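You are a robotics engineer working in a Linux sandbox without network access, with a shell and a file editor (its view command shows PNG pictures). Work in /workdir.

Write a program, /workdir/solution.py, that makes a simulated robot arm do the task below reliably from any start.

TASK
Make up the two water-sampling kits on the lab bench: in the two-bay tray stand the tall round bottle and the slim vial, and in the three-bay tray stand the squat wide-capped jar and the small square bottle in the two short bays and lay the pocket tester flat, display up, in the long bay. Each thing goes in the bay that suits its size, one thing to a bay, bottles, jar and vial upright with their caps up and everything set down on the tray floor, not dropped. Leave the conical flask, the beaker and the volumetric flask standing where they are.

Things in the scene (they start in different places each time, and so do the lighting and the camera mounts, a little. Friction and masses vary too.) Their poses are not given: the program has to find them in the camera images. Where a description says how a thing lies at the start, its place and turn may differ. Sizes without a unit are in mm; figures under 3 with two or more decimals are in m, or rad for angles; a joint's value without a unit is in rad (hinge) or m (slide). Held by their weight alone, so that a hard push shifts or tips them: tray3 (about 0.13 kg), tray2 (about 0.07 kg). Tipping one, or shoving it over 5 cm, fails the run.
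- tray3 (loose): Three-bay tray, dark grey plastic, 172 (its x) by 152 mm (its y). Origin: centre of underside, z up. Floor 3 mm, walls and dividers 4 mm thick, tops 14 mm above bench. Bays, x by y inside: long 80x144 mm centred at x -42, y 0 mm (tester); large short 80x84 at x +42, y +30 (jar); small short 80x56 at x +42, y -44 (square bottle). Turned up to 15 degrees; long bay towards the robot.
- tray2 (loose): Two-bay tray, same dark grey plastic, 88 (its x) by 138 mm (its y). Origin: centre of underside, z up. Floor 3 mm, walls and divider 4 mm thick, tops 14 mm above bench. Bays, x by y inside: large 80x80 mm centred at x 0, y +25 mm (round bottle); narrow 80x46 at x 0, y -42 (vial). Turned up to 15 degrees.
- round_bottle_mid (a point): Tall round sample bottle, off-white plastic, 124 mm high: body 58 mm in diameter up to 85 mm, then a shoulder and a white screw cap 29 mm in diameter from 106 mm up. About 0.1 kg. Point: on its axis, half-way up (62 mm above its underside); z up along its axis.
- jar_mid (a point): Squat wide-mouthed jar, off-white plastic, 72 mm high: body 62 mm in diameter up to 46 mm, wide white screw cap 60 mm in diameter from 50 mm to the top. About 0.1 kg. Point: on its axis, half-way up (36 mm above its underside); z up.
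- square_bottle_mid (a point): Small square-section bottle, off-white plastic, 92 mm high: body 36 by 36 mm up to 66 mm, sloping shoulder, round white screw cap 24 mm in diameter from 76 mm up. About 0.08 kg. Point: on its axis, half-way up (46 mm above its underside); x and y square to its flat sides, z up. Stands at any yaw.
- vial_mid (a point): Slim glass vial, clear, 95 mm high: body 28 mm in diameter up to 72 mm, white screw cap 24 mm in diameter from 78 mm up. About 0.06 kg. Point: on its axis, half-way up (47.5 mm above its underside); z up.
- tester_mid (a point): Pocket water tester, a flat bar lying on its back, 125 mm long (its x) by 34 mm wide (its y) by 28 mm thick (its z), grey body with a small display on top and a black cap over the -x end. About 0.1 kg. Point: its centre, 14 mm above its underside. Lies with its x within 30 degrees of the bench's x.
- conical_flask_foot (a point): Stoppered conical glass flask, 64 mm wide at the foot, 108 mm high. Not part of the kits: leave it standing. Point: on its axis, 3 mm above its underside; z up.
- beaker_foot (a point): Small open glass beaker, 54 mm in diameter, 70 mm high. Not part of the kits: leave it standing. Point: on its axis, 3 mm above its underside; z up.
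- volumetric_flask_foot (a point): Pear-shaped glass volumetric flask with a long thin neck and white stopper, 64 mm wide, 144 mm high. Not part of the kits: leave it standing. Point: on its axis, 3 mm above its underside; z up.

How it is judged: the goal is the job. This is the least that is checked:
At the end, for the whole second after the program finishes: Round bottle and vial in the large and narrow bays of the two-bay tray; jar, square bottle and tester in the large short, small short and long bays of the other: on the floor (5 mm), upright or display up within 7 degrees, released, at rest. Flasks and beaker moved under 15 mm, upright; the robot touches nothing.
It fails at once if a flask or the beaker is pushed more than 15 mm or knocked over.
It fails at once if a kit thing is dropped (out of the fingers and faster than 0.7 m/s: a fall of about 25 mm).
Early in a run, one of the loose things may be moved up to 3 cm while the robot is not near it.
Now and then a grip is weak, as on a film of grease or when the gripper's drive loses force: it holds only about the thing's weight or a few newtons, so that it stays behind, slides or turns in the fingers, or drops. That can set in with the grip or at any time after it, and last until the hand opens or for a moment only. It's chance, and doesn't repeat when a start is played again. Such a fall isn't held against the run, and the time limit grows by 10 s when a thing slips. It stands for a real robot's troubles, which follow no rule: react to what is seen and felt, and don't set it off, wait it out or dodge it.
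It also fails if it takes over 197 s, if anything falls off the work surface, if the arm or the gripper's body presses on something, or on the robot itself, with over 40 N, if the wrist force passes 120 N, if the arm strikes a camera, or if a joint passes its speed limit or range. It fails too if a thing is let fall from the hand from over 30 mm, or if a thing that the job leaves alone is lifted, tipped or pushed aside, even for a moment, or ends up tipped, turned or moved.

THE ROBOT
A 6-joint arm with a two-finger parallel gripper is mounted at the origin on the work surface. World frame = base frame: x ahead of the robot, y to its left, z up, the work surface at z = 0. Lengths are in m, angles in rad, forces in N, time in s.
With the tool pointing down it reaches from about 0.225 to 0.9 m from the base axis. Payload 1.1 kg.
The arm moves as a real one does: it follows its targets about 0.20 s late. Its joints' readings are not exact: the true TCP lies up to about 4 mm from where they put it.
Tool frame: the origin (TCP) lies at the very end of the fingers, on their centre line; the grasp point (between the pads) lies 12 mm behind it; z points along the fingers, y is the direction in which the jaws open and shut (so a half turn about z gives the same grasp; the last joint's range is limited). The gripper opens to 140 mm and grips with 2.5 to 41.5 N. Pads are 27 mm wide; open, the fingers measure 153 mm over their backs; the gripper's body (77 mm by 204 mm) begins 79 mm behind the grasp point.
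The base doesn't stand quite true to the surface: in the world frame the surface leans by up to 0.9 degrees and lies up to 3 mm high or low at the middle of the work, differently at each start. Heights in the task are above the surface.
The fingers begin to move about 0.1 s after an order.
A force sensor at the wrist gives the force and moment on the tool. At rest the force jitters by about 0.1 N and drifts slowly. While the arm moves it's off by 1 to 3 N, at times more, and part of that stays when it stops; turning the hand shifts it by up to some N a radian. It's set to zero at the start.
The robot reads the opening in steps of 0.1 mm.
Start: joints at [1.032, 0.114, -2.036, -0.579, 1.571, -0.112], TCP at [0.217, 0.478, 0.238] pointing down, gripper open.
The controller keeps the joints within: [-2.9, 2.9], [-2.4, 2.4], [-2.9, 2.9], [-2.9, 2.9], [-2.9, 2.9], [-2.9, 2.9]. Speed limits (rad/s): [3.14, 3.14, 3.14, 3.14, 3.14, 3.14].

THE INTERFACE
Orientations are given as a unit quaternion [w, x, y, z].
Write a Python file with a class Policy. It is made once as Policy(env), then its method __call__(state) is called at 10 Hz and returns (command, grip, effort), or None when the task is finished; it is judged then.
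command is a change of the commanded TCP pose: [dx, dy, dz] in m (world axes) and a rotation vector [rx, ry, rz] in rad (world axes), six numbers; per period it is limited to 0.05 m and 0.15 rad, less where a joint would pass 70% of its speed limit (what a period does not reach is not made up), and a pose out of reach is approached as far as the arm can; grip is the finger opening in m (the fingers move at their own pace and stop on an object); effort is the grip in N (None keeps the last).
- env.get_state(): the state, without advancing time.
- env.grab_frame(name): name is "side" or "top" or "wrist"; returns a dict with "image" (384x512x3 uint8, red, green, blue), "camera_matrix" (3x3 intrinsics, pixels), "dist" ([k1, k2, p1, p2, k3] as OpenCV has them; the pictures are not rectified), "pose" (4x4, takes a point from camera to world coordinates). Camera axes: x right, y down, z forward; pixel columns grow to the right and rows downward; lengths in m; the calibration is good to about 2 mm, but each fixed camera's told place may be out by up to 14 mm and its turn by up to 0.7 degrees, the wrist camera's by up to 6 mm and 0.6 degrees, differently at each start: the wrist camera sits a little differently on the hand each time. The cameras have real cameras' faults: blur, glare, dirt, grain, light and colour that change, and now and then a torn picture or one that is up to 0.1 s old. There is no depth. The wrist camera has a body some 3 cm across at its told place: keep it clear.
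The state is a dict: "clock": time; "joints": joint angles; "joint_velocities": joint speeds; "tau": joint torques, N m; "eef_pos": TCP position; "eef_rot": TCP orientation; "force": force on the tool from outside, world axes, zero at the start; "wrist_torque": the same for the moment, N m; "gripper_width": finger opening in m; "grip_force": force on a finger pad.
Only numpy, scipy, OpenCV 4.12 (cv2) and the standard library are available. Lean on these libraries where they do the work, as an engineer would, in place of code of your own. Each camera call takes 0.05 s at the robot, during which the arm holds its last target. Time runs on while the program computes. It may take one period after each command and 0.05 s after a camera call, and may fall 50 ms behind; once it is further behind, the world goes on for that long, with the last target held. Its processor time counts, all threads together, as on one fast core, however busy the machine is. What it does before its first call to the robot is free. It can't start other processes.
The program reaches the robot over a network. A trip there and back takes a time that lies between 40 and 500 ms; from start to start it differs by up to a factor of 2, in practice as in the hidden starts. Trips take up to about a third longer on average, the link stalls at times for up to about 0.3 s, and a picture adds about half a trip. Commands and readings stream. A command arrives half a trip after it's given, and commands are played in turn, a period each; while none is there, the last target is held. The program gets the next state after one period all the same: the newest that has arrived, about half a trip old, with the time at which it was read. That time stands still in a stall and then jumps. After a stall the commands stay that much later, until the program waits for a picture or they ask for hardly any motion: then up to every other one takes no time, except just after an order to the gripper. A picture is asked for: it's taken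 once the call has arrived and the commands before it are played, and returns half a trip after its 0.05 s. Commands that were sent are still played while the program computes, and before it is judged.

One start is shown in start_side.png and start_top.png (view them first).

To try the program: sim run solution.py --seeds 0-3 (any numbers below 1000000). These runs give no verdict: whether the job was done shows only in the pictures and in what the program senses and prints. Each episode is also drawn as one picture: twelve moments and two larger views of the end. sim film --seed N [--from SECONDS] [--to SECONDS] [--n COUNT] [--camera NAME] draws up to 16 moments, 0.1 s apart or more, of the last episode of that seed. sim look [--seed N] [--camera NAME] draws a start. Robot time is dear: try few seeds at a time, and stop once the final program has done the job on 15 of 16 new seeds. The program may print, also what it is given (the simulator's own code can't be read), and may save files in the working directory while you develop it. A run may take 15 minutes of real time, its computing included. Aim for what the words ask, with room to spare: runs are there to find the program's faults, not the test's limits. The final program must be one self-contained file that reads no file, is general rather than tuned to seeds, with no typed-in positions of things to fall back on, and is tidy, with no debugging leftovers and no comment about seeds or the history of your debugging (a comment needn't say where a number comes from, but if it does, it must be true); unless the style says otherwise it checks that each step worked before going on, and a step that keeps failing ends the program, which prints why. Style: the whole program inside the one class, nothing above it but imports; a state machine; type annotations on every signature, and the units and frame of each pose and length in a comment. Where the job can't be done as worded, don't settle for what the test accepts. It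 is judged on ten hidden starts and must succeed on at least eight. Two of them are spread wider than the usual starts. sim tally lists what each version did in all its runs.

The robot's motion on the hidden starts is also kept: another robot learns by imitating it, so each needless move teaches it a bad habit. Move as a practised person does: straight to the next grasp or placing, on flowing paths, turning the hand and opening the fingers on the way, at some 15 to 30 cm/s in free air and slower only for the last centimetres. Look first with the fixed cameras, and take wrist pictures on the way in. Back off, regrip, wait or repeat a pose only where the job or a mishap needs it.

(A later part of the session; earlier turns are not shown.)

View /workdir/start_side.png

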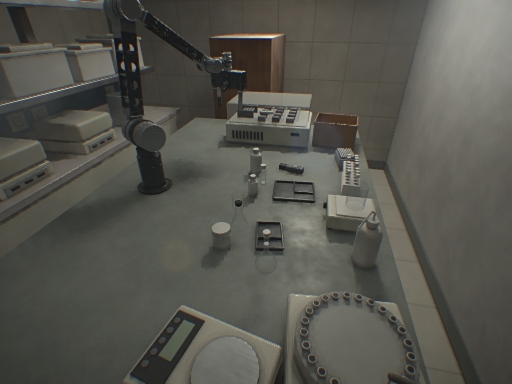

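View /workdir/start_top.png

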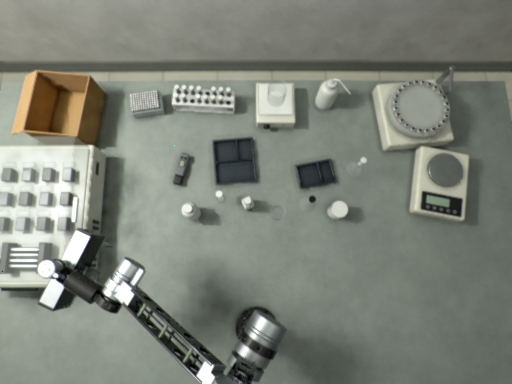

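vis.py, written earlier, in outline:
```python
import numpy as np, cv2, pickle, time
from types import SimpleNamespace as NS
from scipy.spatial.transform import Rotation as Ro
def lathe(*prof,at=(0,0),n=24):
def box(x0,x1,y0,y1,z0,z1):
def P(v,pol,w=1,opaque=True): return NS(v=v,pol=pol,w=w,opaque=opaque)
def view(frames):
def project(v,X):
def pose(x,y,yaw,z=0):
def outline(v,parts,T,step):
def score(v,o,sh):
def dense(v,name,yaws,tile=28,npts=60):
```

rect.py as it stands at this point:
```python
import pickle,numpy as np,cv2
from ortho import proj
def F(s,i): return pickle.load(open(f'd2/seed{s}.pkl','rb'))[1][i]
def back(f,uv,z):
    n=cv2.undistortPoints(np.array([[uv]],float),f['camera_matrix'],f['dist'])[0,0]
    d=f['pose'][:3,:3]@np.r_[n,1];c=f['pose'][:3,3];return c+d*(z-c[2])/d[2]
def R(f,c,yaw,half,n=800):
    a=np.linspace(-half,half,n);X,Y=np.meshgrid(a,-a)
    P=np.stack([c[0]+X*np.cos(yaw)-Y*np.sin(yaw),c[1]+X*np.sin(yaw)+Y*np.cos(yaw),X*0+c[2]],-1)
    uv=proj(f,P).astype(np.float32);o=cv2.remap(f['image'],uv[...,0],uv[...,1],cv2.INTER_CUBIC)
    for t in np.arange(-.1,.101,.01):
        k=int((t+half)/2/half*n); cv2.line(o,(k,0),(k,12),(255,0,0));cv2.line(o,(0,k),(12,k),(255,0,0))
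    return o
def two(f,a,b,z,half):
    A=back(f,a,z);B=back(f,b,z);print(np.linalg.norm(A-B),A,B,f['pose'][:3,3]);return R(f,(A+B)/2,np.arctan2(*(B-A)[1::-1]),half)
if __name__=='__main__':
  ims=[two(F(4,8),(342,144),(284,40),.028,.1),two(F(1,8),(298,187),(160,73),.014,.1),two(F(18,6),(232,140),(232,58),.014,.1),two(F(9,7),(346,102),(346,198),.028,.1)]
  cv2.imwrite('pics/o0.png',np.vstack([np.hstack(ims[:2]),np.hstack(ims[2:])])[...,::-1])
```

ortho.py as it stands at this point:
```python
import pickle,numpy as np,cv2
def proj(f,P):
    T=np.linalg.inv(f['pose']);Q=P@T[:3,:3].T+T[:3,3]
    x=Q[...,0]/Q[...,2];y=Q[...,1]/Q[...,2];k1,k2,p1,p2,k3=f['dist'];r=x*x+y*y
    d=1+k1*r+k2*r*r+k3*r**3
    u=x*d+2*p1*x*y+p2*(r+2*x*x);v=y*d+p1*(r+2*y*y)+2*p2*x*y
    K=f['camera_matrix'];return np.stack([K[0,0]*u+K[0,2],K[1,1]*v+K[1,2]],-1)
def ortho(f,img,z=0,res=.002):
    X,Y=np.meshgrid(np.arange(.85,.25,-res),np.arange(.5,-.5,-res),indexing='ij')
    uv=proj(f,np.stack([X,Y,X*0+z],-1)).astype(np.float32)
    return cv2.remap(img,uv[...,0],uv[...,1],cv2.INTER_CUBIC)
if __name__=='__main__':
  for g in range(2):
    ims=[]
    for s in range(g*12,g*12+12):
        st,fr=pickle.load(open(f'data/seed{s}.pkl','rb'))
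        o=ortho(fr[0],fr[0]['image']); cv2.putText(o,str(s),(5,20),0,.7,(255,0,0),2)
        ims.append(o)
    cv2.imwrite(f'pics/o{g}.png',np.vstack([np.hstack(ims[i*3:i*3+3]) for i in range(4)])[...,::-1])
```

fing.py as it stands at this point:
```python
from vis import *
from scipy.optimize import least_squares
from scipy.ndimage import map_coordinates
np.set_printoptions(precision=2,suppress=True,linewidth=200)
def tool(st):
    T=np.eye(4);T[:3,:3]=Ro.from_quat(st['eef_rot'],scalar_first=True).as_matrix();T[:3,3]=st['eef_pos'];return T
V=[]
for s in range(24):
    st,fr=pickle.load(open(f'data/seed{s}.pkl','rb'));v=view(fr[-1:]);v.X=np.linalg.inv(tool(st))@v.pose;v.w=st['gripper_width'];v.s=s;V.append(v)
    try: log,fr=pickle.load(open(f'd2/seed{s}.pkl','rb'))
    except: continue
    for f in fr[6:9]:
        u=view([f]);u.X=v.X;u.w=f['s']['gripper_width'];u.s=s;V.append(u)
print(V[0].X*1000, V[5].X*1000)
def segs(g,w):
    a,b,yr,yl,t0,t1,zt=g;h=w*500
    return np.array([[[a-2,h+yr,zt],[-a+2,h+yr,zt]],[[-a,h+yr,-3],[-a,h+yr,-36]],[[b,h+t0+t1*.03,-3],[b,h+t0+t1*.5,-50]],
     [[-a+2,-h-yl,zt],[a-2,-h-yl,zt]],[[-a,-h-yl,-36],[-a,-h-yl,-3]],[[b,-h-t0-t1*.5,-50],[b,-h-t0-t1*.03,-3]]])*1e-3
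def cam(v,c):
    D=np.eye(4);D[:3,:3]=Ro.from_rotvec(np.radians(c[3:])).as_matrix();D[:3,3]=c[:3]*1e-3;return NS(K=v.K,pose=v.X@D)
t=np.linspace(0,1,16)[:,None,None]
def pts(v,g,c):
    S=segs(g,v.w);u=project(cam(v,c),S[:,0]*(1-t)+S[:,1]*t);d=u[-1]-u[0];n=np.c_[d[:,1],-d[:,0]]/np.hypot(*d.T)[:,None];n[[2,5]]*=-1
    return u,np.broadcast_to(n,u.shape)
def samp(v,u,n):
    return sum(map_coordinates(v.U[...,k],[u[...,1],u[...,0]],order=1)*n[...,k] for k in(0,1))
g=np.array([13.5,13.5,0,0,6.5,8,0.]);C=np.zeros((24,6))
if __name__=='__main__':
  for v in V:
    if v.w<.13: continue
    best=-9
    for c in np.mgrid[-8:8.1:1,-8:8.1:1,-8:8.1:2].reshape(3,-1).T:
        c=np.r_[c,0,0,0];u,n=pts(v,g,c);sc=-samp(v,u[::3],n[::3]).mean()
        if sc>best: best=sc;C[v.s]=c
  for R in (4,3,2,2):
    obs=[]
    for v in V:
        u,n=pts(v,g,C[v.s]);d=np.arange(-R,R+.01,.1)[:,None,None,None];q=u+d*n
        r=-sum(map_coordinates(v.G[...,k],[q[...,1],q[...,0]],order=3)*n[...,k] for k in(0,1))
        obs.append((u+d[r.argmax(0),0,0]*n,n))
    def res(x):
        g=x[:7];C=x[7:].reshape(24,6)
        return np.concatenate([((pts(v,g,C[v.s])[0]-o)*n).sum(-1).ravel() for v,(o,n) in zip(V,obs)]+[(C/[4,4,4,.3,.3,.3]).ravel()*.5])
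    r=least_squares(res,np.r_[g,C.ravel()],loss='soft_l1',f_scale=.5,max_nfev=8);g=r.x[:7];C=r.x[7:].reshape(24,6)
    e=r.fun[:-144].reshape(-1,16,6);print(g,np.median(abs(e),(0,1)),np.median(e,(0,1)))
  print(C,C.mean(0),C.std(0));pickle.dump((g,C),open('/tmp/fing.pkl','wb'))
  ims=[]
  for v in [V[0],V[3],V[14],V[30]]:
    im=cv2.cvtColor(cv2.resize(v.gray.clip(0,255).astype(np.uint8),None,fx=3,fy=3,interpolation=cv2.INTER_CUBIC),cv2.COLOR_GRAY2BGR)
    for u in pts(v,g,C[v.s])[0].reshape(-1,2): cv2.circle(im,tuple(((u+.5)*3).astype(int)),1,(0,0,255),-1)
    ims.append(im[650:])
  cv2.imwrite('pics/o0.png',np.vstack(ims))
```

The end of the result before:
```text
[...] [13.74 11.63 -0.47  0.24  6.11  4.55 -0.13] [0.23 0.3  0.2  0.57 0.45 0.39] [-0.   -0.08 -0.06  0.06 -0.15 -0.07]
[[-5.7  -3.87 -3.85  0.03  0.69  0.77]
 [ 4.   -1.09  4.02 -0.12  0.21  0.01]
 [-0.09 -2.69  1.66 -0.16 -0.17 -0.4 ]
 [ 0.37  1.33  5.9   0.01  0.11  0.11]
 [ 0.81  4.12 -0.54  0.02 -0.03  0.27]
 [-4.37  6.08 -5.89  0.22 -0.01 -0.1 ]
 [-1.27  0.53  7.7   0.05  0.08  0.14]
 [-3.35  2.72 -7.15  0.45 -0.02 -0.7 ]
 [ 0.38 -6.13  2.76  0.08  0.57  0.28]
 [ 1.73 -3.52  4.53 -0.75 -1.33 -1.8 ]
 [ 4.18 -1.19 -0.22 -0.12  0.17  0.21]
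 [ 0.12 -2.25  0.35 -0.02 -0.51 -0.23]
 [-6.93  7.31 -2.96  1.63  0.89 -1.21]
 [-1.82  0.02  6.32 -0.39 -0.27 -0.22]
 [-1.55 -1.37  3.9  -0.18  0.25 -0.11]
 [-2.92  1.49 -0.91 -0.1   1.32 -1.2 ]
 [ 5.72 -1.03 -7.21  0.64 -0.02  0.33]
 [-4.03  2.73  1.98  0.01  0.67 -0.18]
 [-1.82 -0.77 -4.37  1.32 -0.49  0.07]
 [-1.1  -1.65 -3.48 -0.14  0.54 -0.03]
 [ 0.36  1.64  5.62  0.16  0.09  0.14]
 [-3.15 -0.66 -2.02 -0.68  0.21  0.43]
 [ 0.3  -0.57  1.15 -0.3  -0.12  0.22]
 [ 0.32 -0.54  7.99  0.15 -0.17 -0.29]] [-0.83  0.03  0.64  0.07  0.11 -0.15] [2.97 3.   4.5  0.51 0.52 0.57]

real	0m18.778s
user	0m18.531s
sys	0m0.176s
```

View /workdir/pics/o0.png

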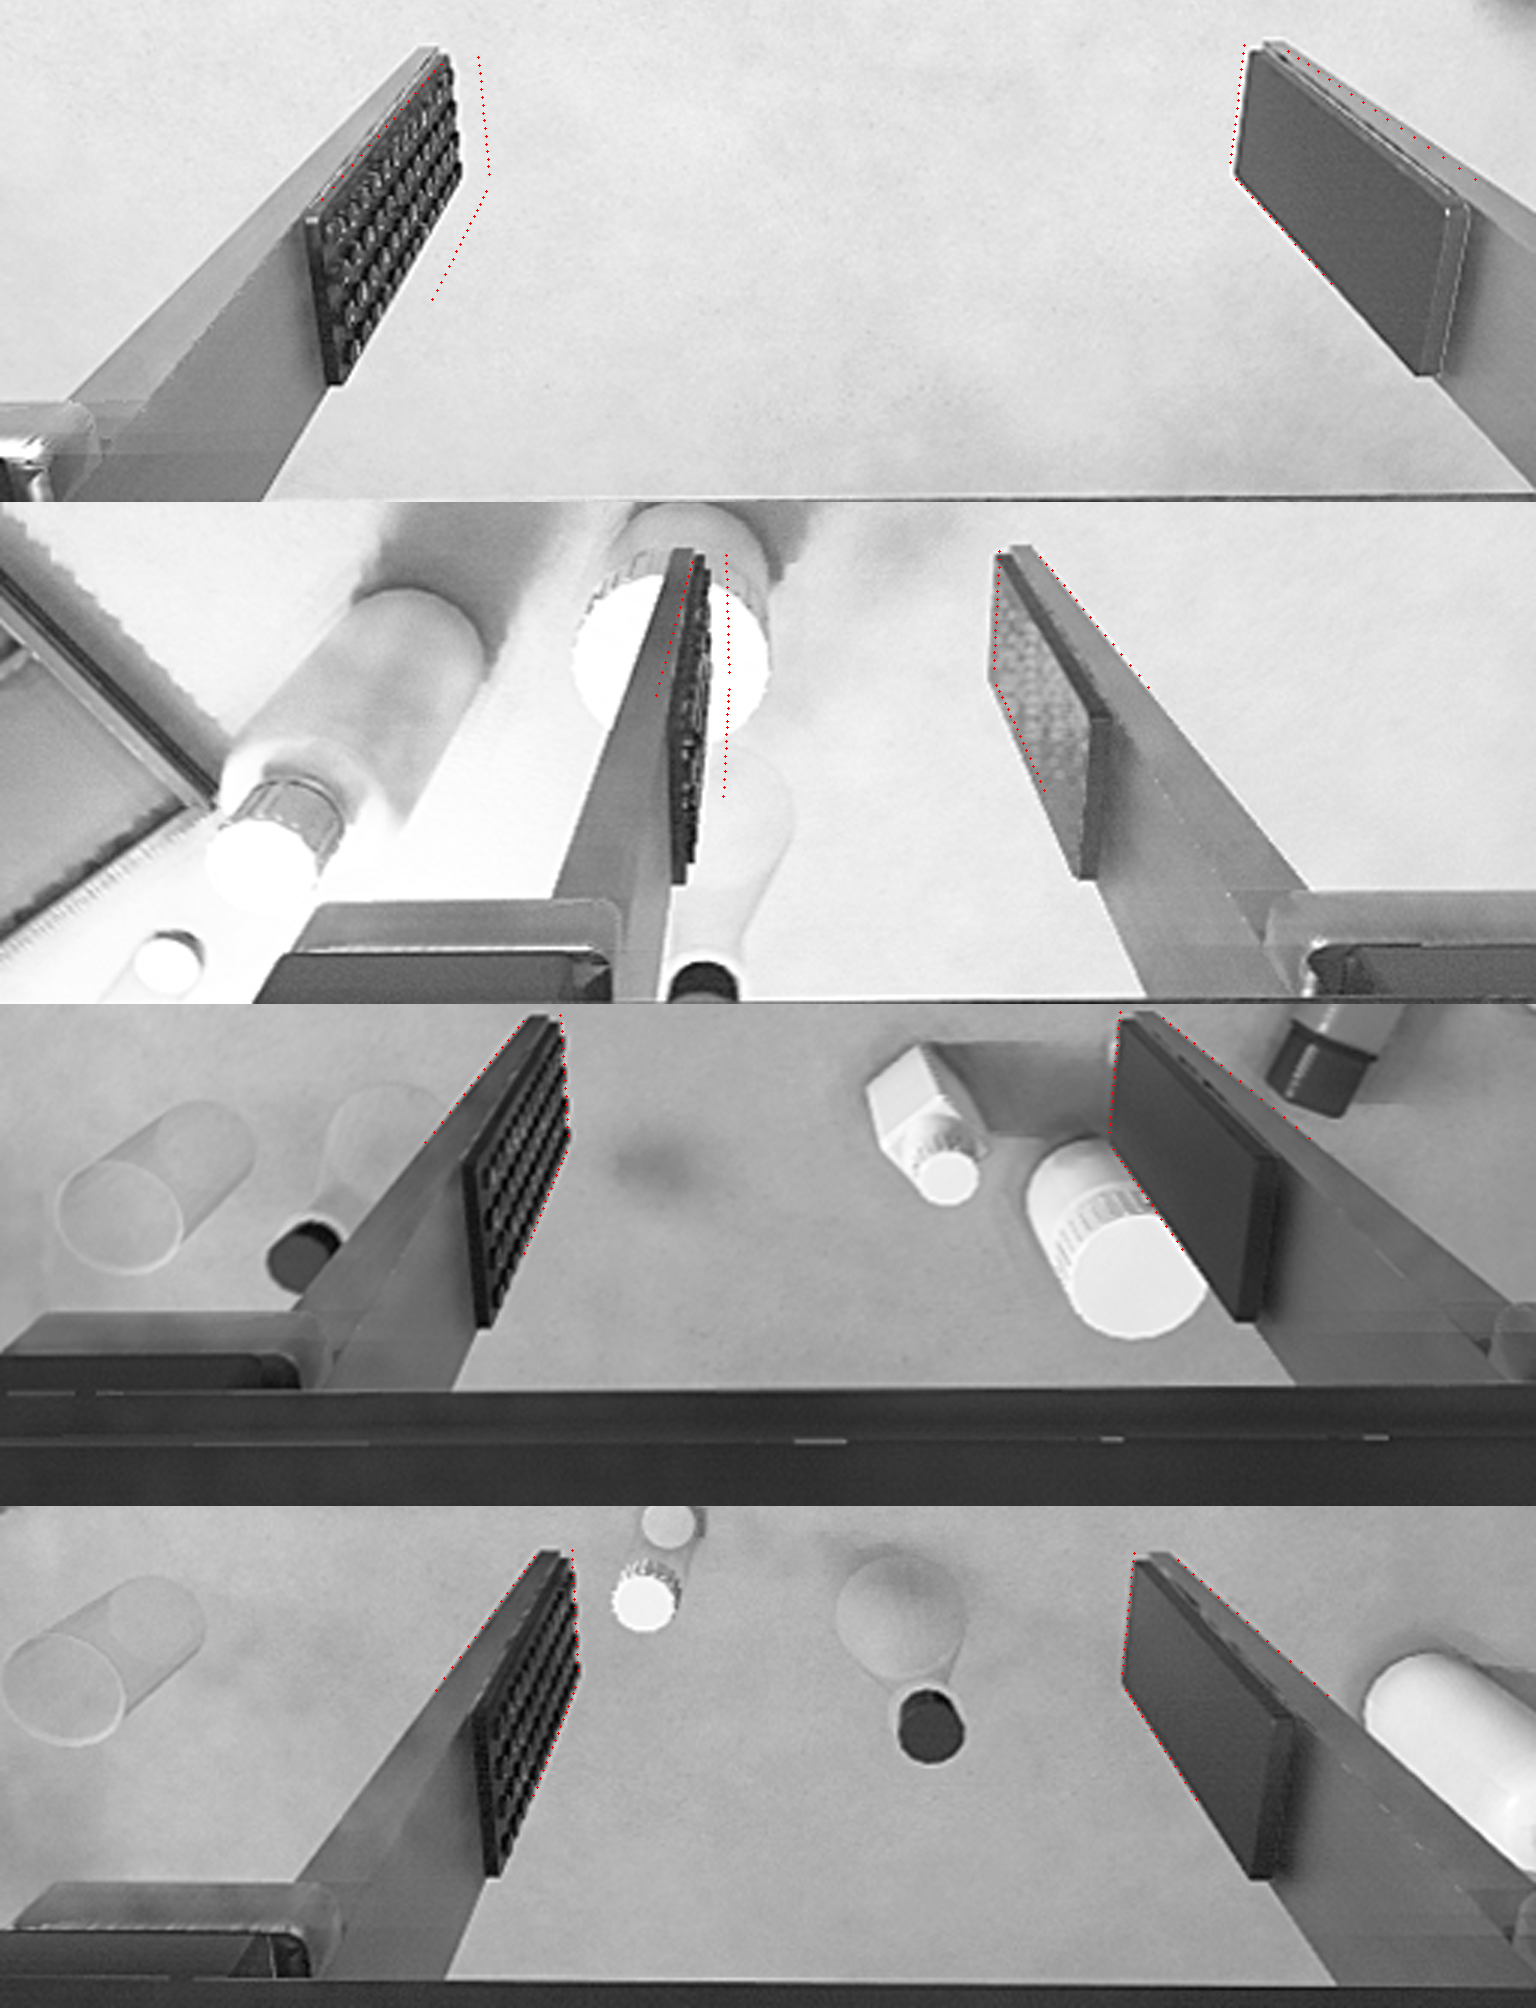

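```bash
cd /workdir; sed -i 's/^g=np.array(\[13.5,13.5,0,0,6.5,8,0.\])/g=np.array([13.5,12,-.3,0.2,6.1,4.5,0.])/' fing.py
python3 - <<'E'
s=open('fing.py').read()
s=s.replace("    if v.w<.13: continue\n","    if v.w<.13: continue\n    m=np.hypot(v.G[...,0],v.G[...,1]);v.U=v.G/np.sqrt(m*m+100)[...,None]\n").replace("-8:8.1:1,-8:8.1:1,-8:8.1:2","-9:9.1:.75,-9:9.1:.75,-9:9.1:1.5")
open('fing.py','w').write(s)
E
export OMP_NUM_THREADS=1 OPENBLAS_NUM_THREADS=1; time python3 fing.py
```

View /workdir/pics/o0.png

```text
[[  -0.25 -964.75 -263.16   77.45]
 [1000.     -0.45    0.68  -13.28]
 [  -0.77 -263.16  964.75 -173.48]
 [   0.      0.      0.   1000.  ]] [[  -0.24 -964.75 -263.18   77.44]
 [1000.     -0.43    0.68  -13.28]
 [  -0.77 -263.18  964.75 -173.48]
 [   0.      0.      0.   1000.  ]]
[13.29 11.67 -0.37  0.44  6.44  4.73  0.2 ] [0.11 0.12 0.14 0.45 0.22 0.14] [-0.    0.05  0.03  0.07 -0.05 -0.03]
[12.14 12.83 -0.37  0.45  6.23  4.8  -3.97] [0.1  0.12 0.13 0.43 0.18 0.12] [ 0.    0.05  0.04  0.06 -0.05 -0.03]
[12.23 12.68 -0.41  0.41  6.16  4.93 -4.03] [0.08 0.14 0.13 0.38 0.18 0.14] [-0.03  0.06  0.04  0.1  -0.04 -0.03]
[12.26 12.66 -0.41  0.41  6.13  4.98 -4.19] [0.1  0.11 0.11 0.4  0.19 0.11] [-0.    0.1   0.08  0.1  -0.01 -0.  ]
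[[-2.44 -2.29 -0.21 -0.09  0.46  0.17]
 [ 3.91 -1.31 -0.76 -0.1   0.21  0.  ]
 [-0.09 -3.04 -3.13 -0.21 -0.2  -0.42]
 [ 0.41  1.1   1.25 -0.01  0.08  0.09]
 [ 0.71  3.8  -5.33 -0.02 -0.03  0.24]
 [-0.59  5.92 -2.54 -0.12 -0.12 -0.3 ]
 [-1.36  0.2   2.96  0.02  0.08  0.13]
 [ 2.62  1.29  0.1   0.16 -0.12  0.25]
 [ 3.25 -0.24 -0.45  0.02 -0.3  -0.37]
 [-2.06  0.46  0.52 -0.28 -0.03 -0.22]
 [ 4.06 -1.36 -4.87 -0.12  0.17  0.18]
 [-0.   -2.56 -4.43 -0.04 -0.5  -0.26]
 [ 0.75  2.16  2.85 -0.07  0.14 -0.15]
 [-1.92 -0.33  1.58 -0.44 -0.28 -0.26]
 [-1.69 -1.79 -0.81 -0.25  0.26 -0.13]
 [ 5.91  1.75  2.45  0.2   0.08 -0.07]
 [ 1.82 -2.2   0.92  0.05 -0.15 -0.23]
 [ 1.98  3.61  3.46 -0.1  -0.22 -0.4 ]
 [-0.87 -3.25  1.87 -0.17  0.07 -0.44]
 [ 3.42 -1.16 -1.36 -0.49  0.02 -0.43]
 [ 0.3   1.51  0.95  0.18  0.08  0.11]
 [ 1.18  2.22  1.08 -0.29 -0.34 -0.1 ]
 [ 0.14 -0.72 -3.5  -0.3  -0.1   0.19]
 [ 0.22 -0.91  3.26  0.1  -0.17 -0.32]] [ 0.82  0.12 -0.17 -0.1  -0.04 -0.11] [2.14 2.29 2.57 0.18 0.21 0.23]

real	0m24.097s
user	0m23.905s
sys	0m0.176s
```

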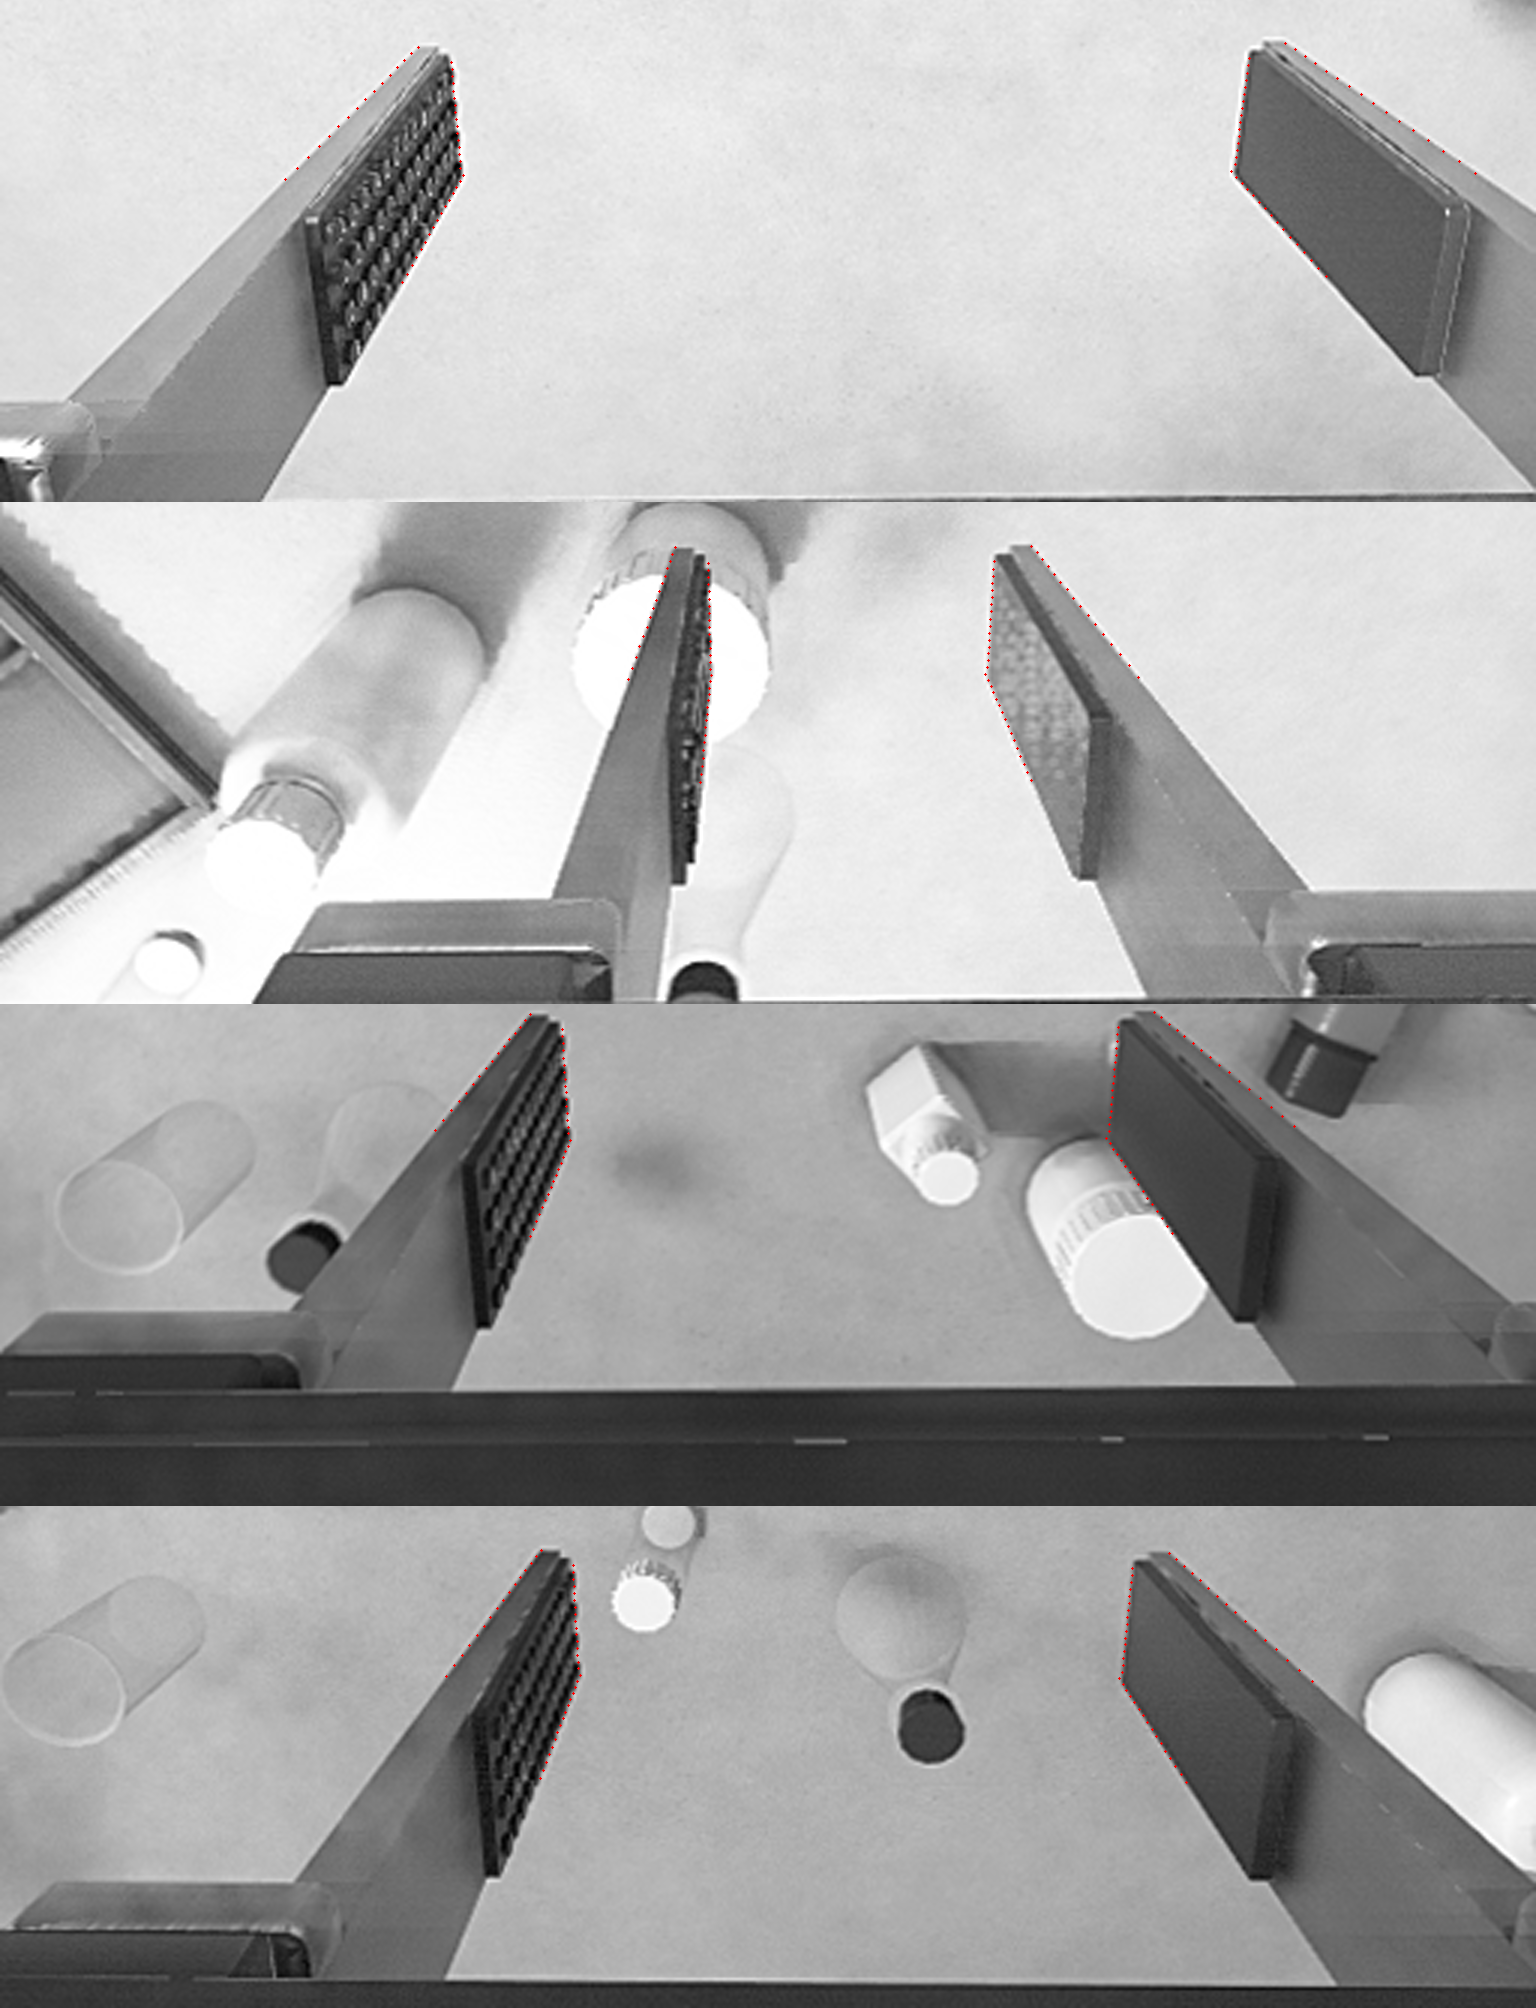

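```bash
cd /workdir; cat > t2.py <<'E'
from vis import *
from rect import back,F
from ortho import proj
np.set_printoptions(precision=3,suppress=True,linewidth=200)
for s in range(24):
    st,fr=pickle.load(open(f'data/seed{s}.pkl','rb'));o=[]
    for c in(0,1):
        g=[cv2.GaussianBlur(f['image'][...,1].astype(np.float32),(0,0),1.5) for f in fr[c:6:2]];g=[x/x.mean()*100 for x in g];m=np.median(g,0)
        o+=[np.abs(x-m).mean(1).max() for x in g]
    print(s,np.round(o,1))
st,fr=pickle.load(open('data/seed7.pkl','rb'))
ims=[]
for f,k in((fr[0],3),(fr[1],3)):
    im=cv2.resize(f['image'],None,fx=k,fy=k,interpolation=cv2.INTER_CUBIC)
    for z,c in((0,(255,0,0)),(.1,(0,255,0)),(.15,(0,0,255))):
        q=np.array([[.25,.56,z],[.8,.56,z],[.8,-.56,z],[.25,-.56,z]]);q=np.vstack([np.linspace(a,b,20) for a,b in zip(q,np.roll(q,-1,0))])
        cv2.polylines(im,[((proj(f,q)+.5)*k).astype(np.int32)],True,c)
    ims.append(im[150:1000])
cv2.imwrite('pics/o0.png',np.vstack(ims)[...,::-1])
g,C=pickle.load(open('/tmp/fing.pkl','rb'))
ims=[]
for i in (6,7,8):
    im=cv2.resize(F(21,i)['image'][290:],None,fx=3.5,fy=3.5,interpolation=cv2.INTER_CUBIC);ims.append((255*(im/255)**.5).astype(np.uint8))
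cv2.imwrite('pics/o1.png',np.vstack(ims)[...,::-1])
E
python3 t2.py
```

View /workdir/pics/o0.png

View /workdir/pics/o1.png

```text
0 [0.1 0.1 0.1 0.1 0.1 0.1]
1 [0.8 0.1 0.1 5.3 5.5 3.7]
2 [3.6 2.  1.1 0.1 0.2 0.1]
3 [0.4 0.8 0.6 0.3 0.3 0.3]
4 [0.9 0.2 0.9 7.6 1.8 2.1]
5 [0.1 0.6 0.5 0.8 0.4 0.3]
6 [ 5.9  3.2  5.4 11.1  6.3 10.7]
7 [1.  0.9 0.9 3.9 0.5 0.3]
8 [11.8  6.2 11.3  0.1  0.2  0.1]
9 [1.1 1.2 1.  2.4 0.4 0.6]
10 [ 0.3  0.6  0.2  1.3  2.3 19.5]
11 [19.2 12.6 10.5 32.9 20.5 30.9]
12 [0.3 0.3 0.4 2.2 0.2 2.2]
13 [1.2 1.1 1.4 0.5 0.2 0.2]
14 [ 6.6 30.6  6.8  0.6  2.3  0.7]
15 [0.3 0.3 0.2 5.2 0.4 0.5]
16 [0.7 0.7 0.7 0.3 0.3 0.3]
17 [6.3 5.7 4.  1.8 4.4 1.8]
18 [0.2 0.2 0.2 0.3 0.2 0.3]
19 [0.3 0.1 0.5 0.1 0.1 0.1]
20 [24.6  8.6  5.   0.3  0.2  0.1]
21 [2.1 0.2 0.2 1.5 1.3 1.4]
22 [ 4.  37.6  3.5  1.1  1.7  1.5]
23 [0.2 0.1 0.1 2.7 1.5 2.8]
```

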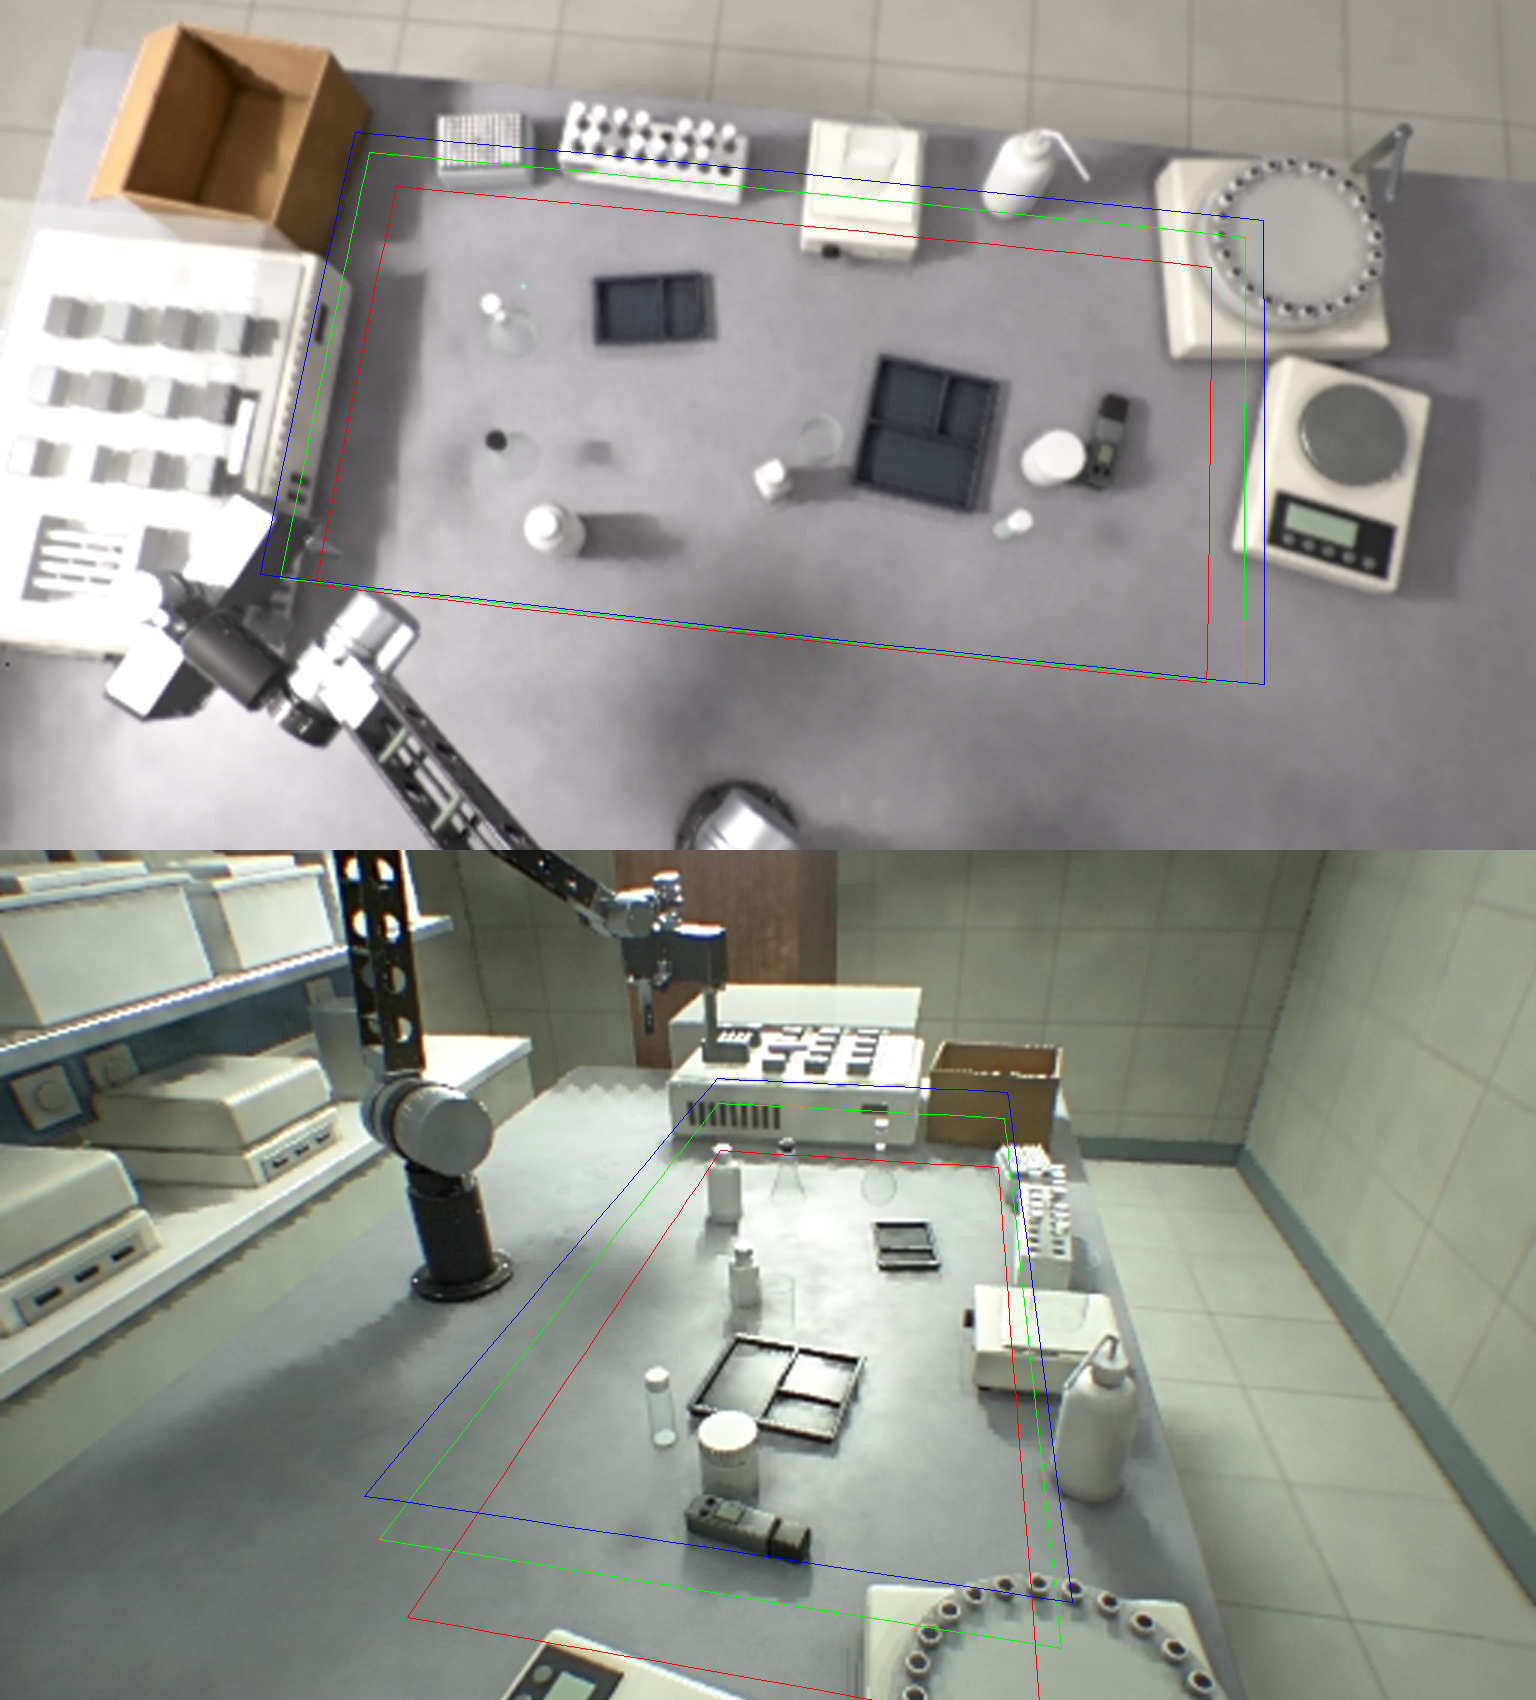

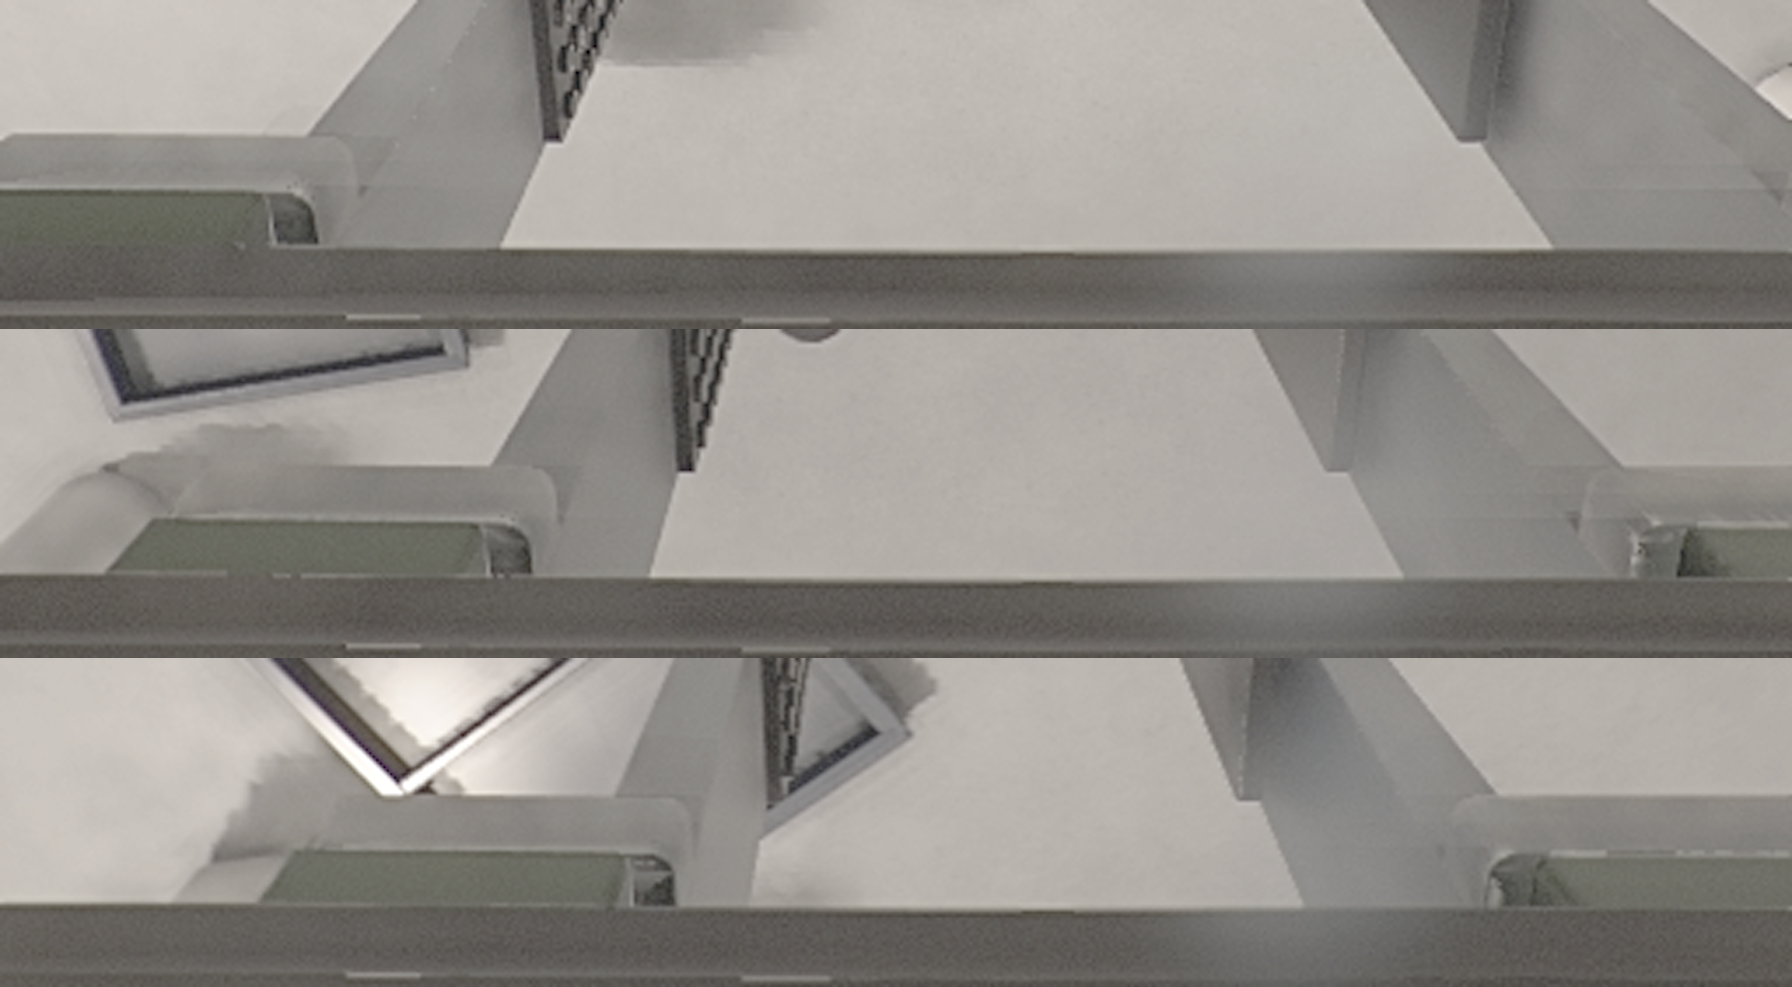

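```bash
cd /workdir; python3 - <<'E'
import pickle,numpy as np,cv2
rows=[]
for s,c in[(11,1),(14,0),(20,0),(10,1),(22,0)]:
    st,fr=pickle.load(open(f'data/seed{s}.pkl','rb'));a=[f['image'] for f in fr[c:6:2]]
    d=np.clip(128+2*(a[0].astype(int)-a[1]),0,255).astype(np.uint8)
    rows.append(np.hstack(a+[d]))
cv2.imwrite('pics/o0.png',np.vstack(rows)[...,::-1])
E
```

View /workdir/pics/o0.png

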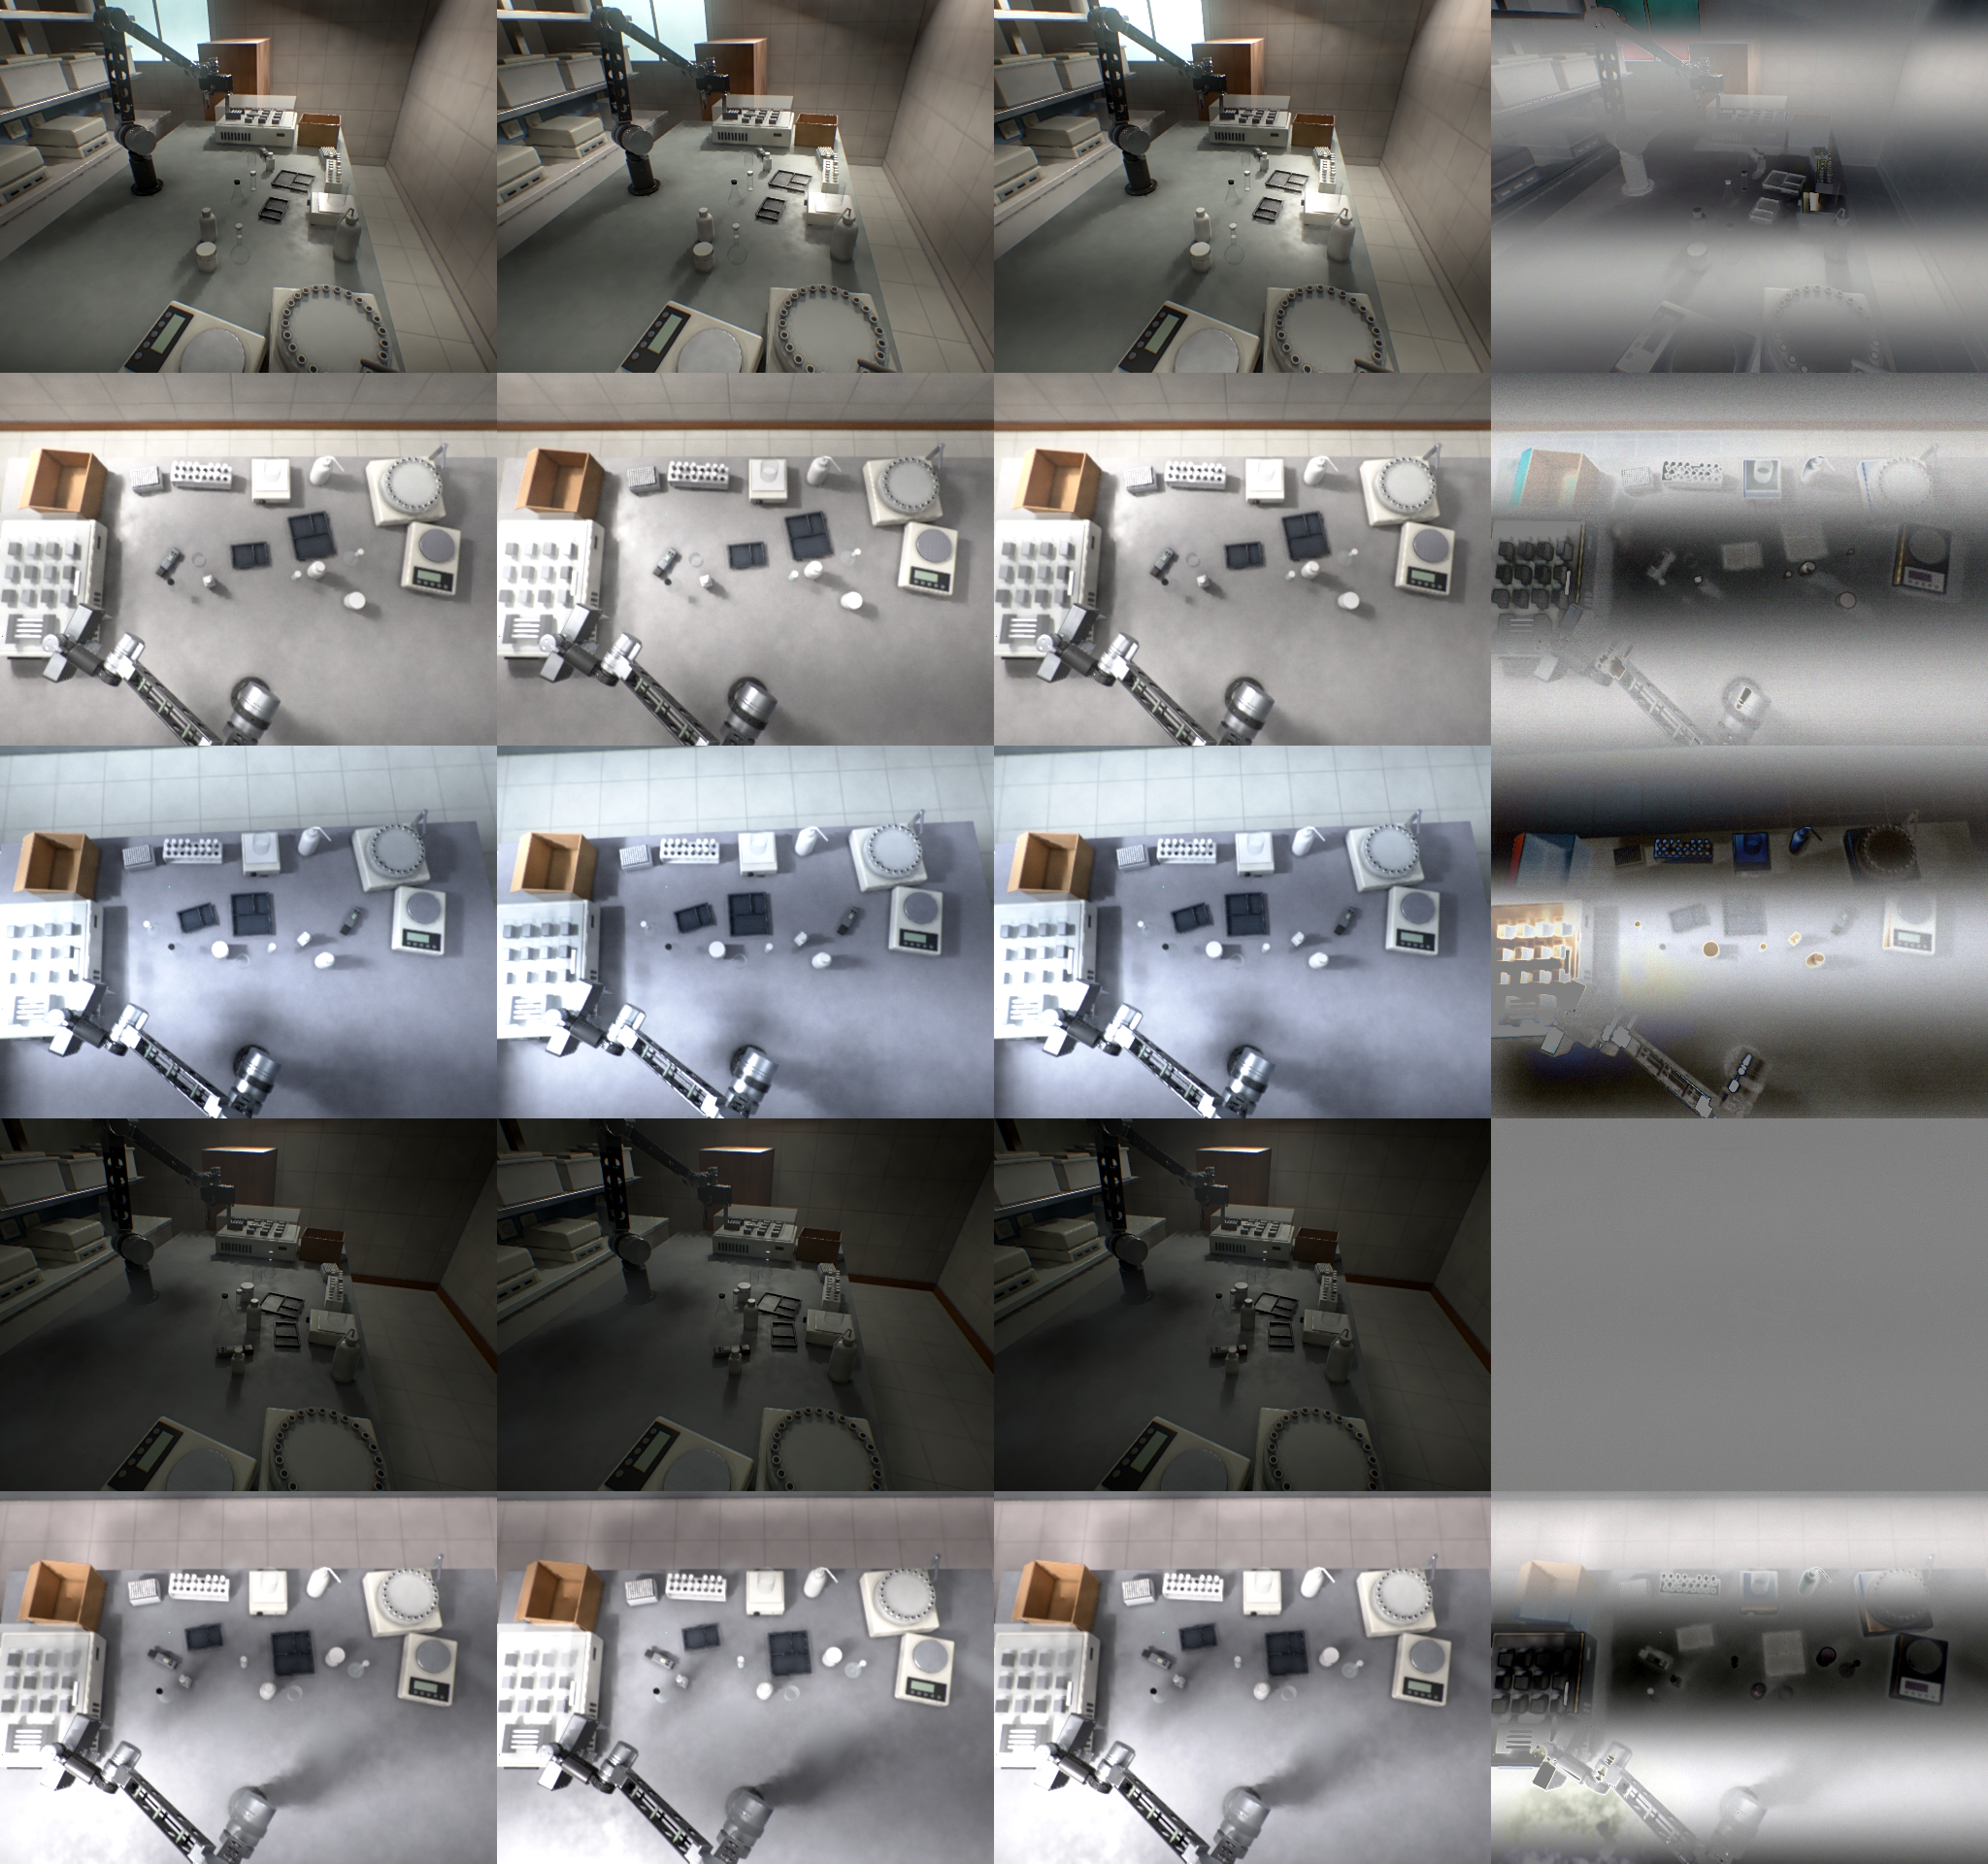

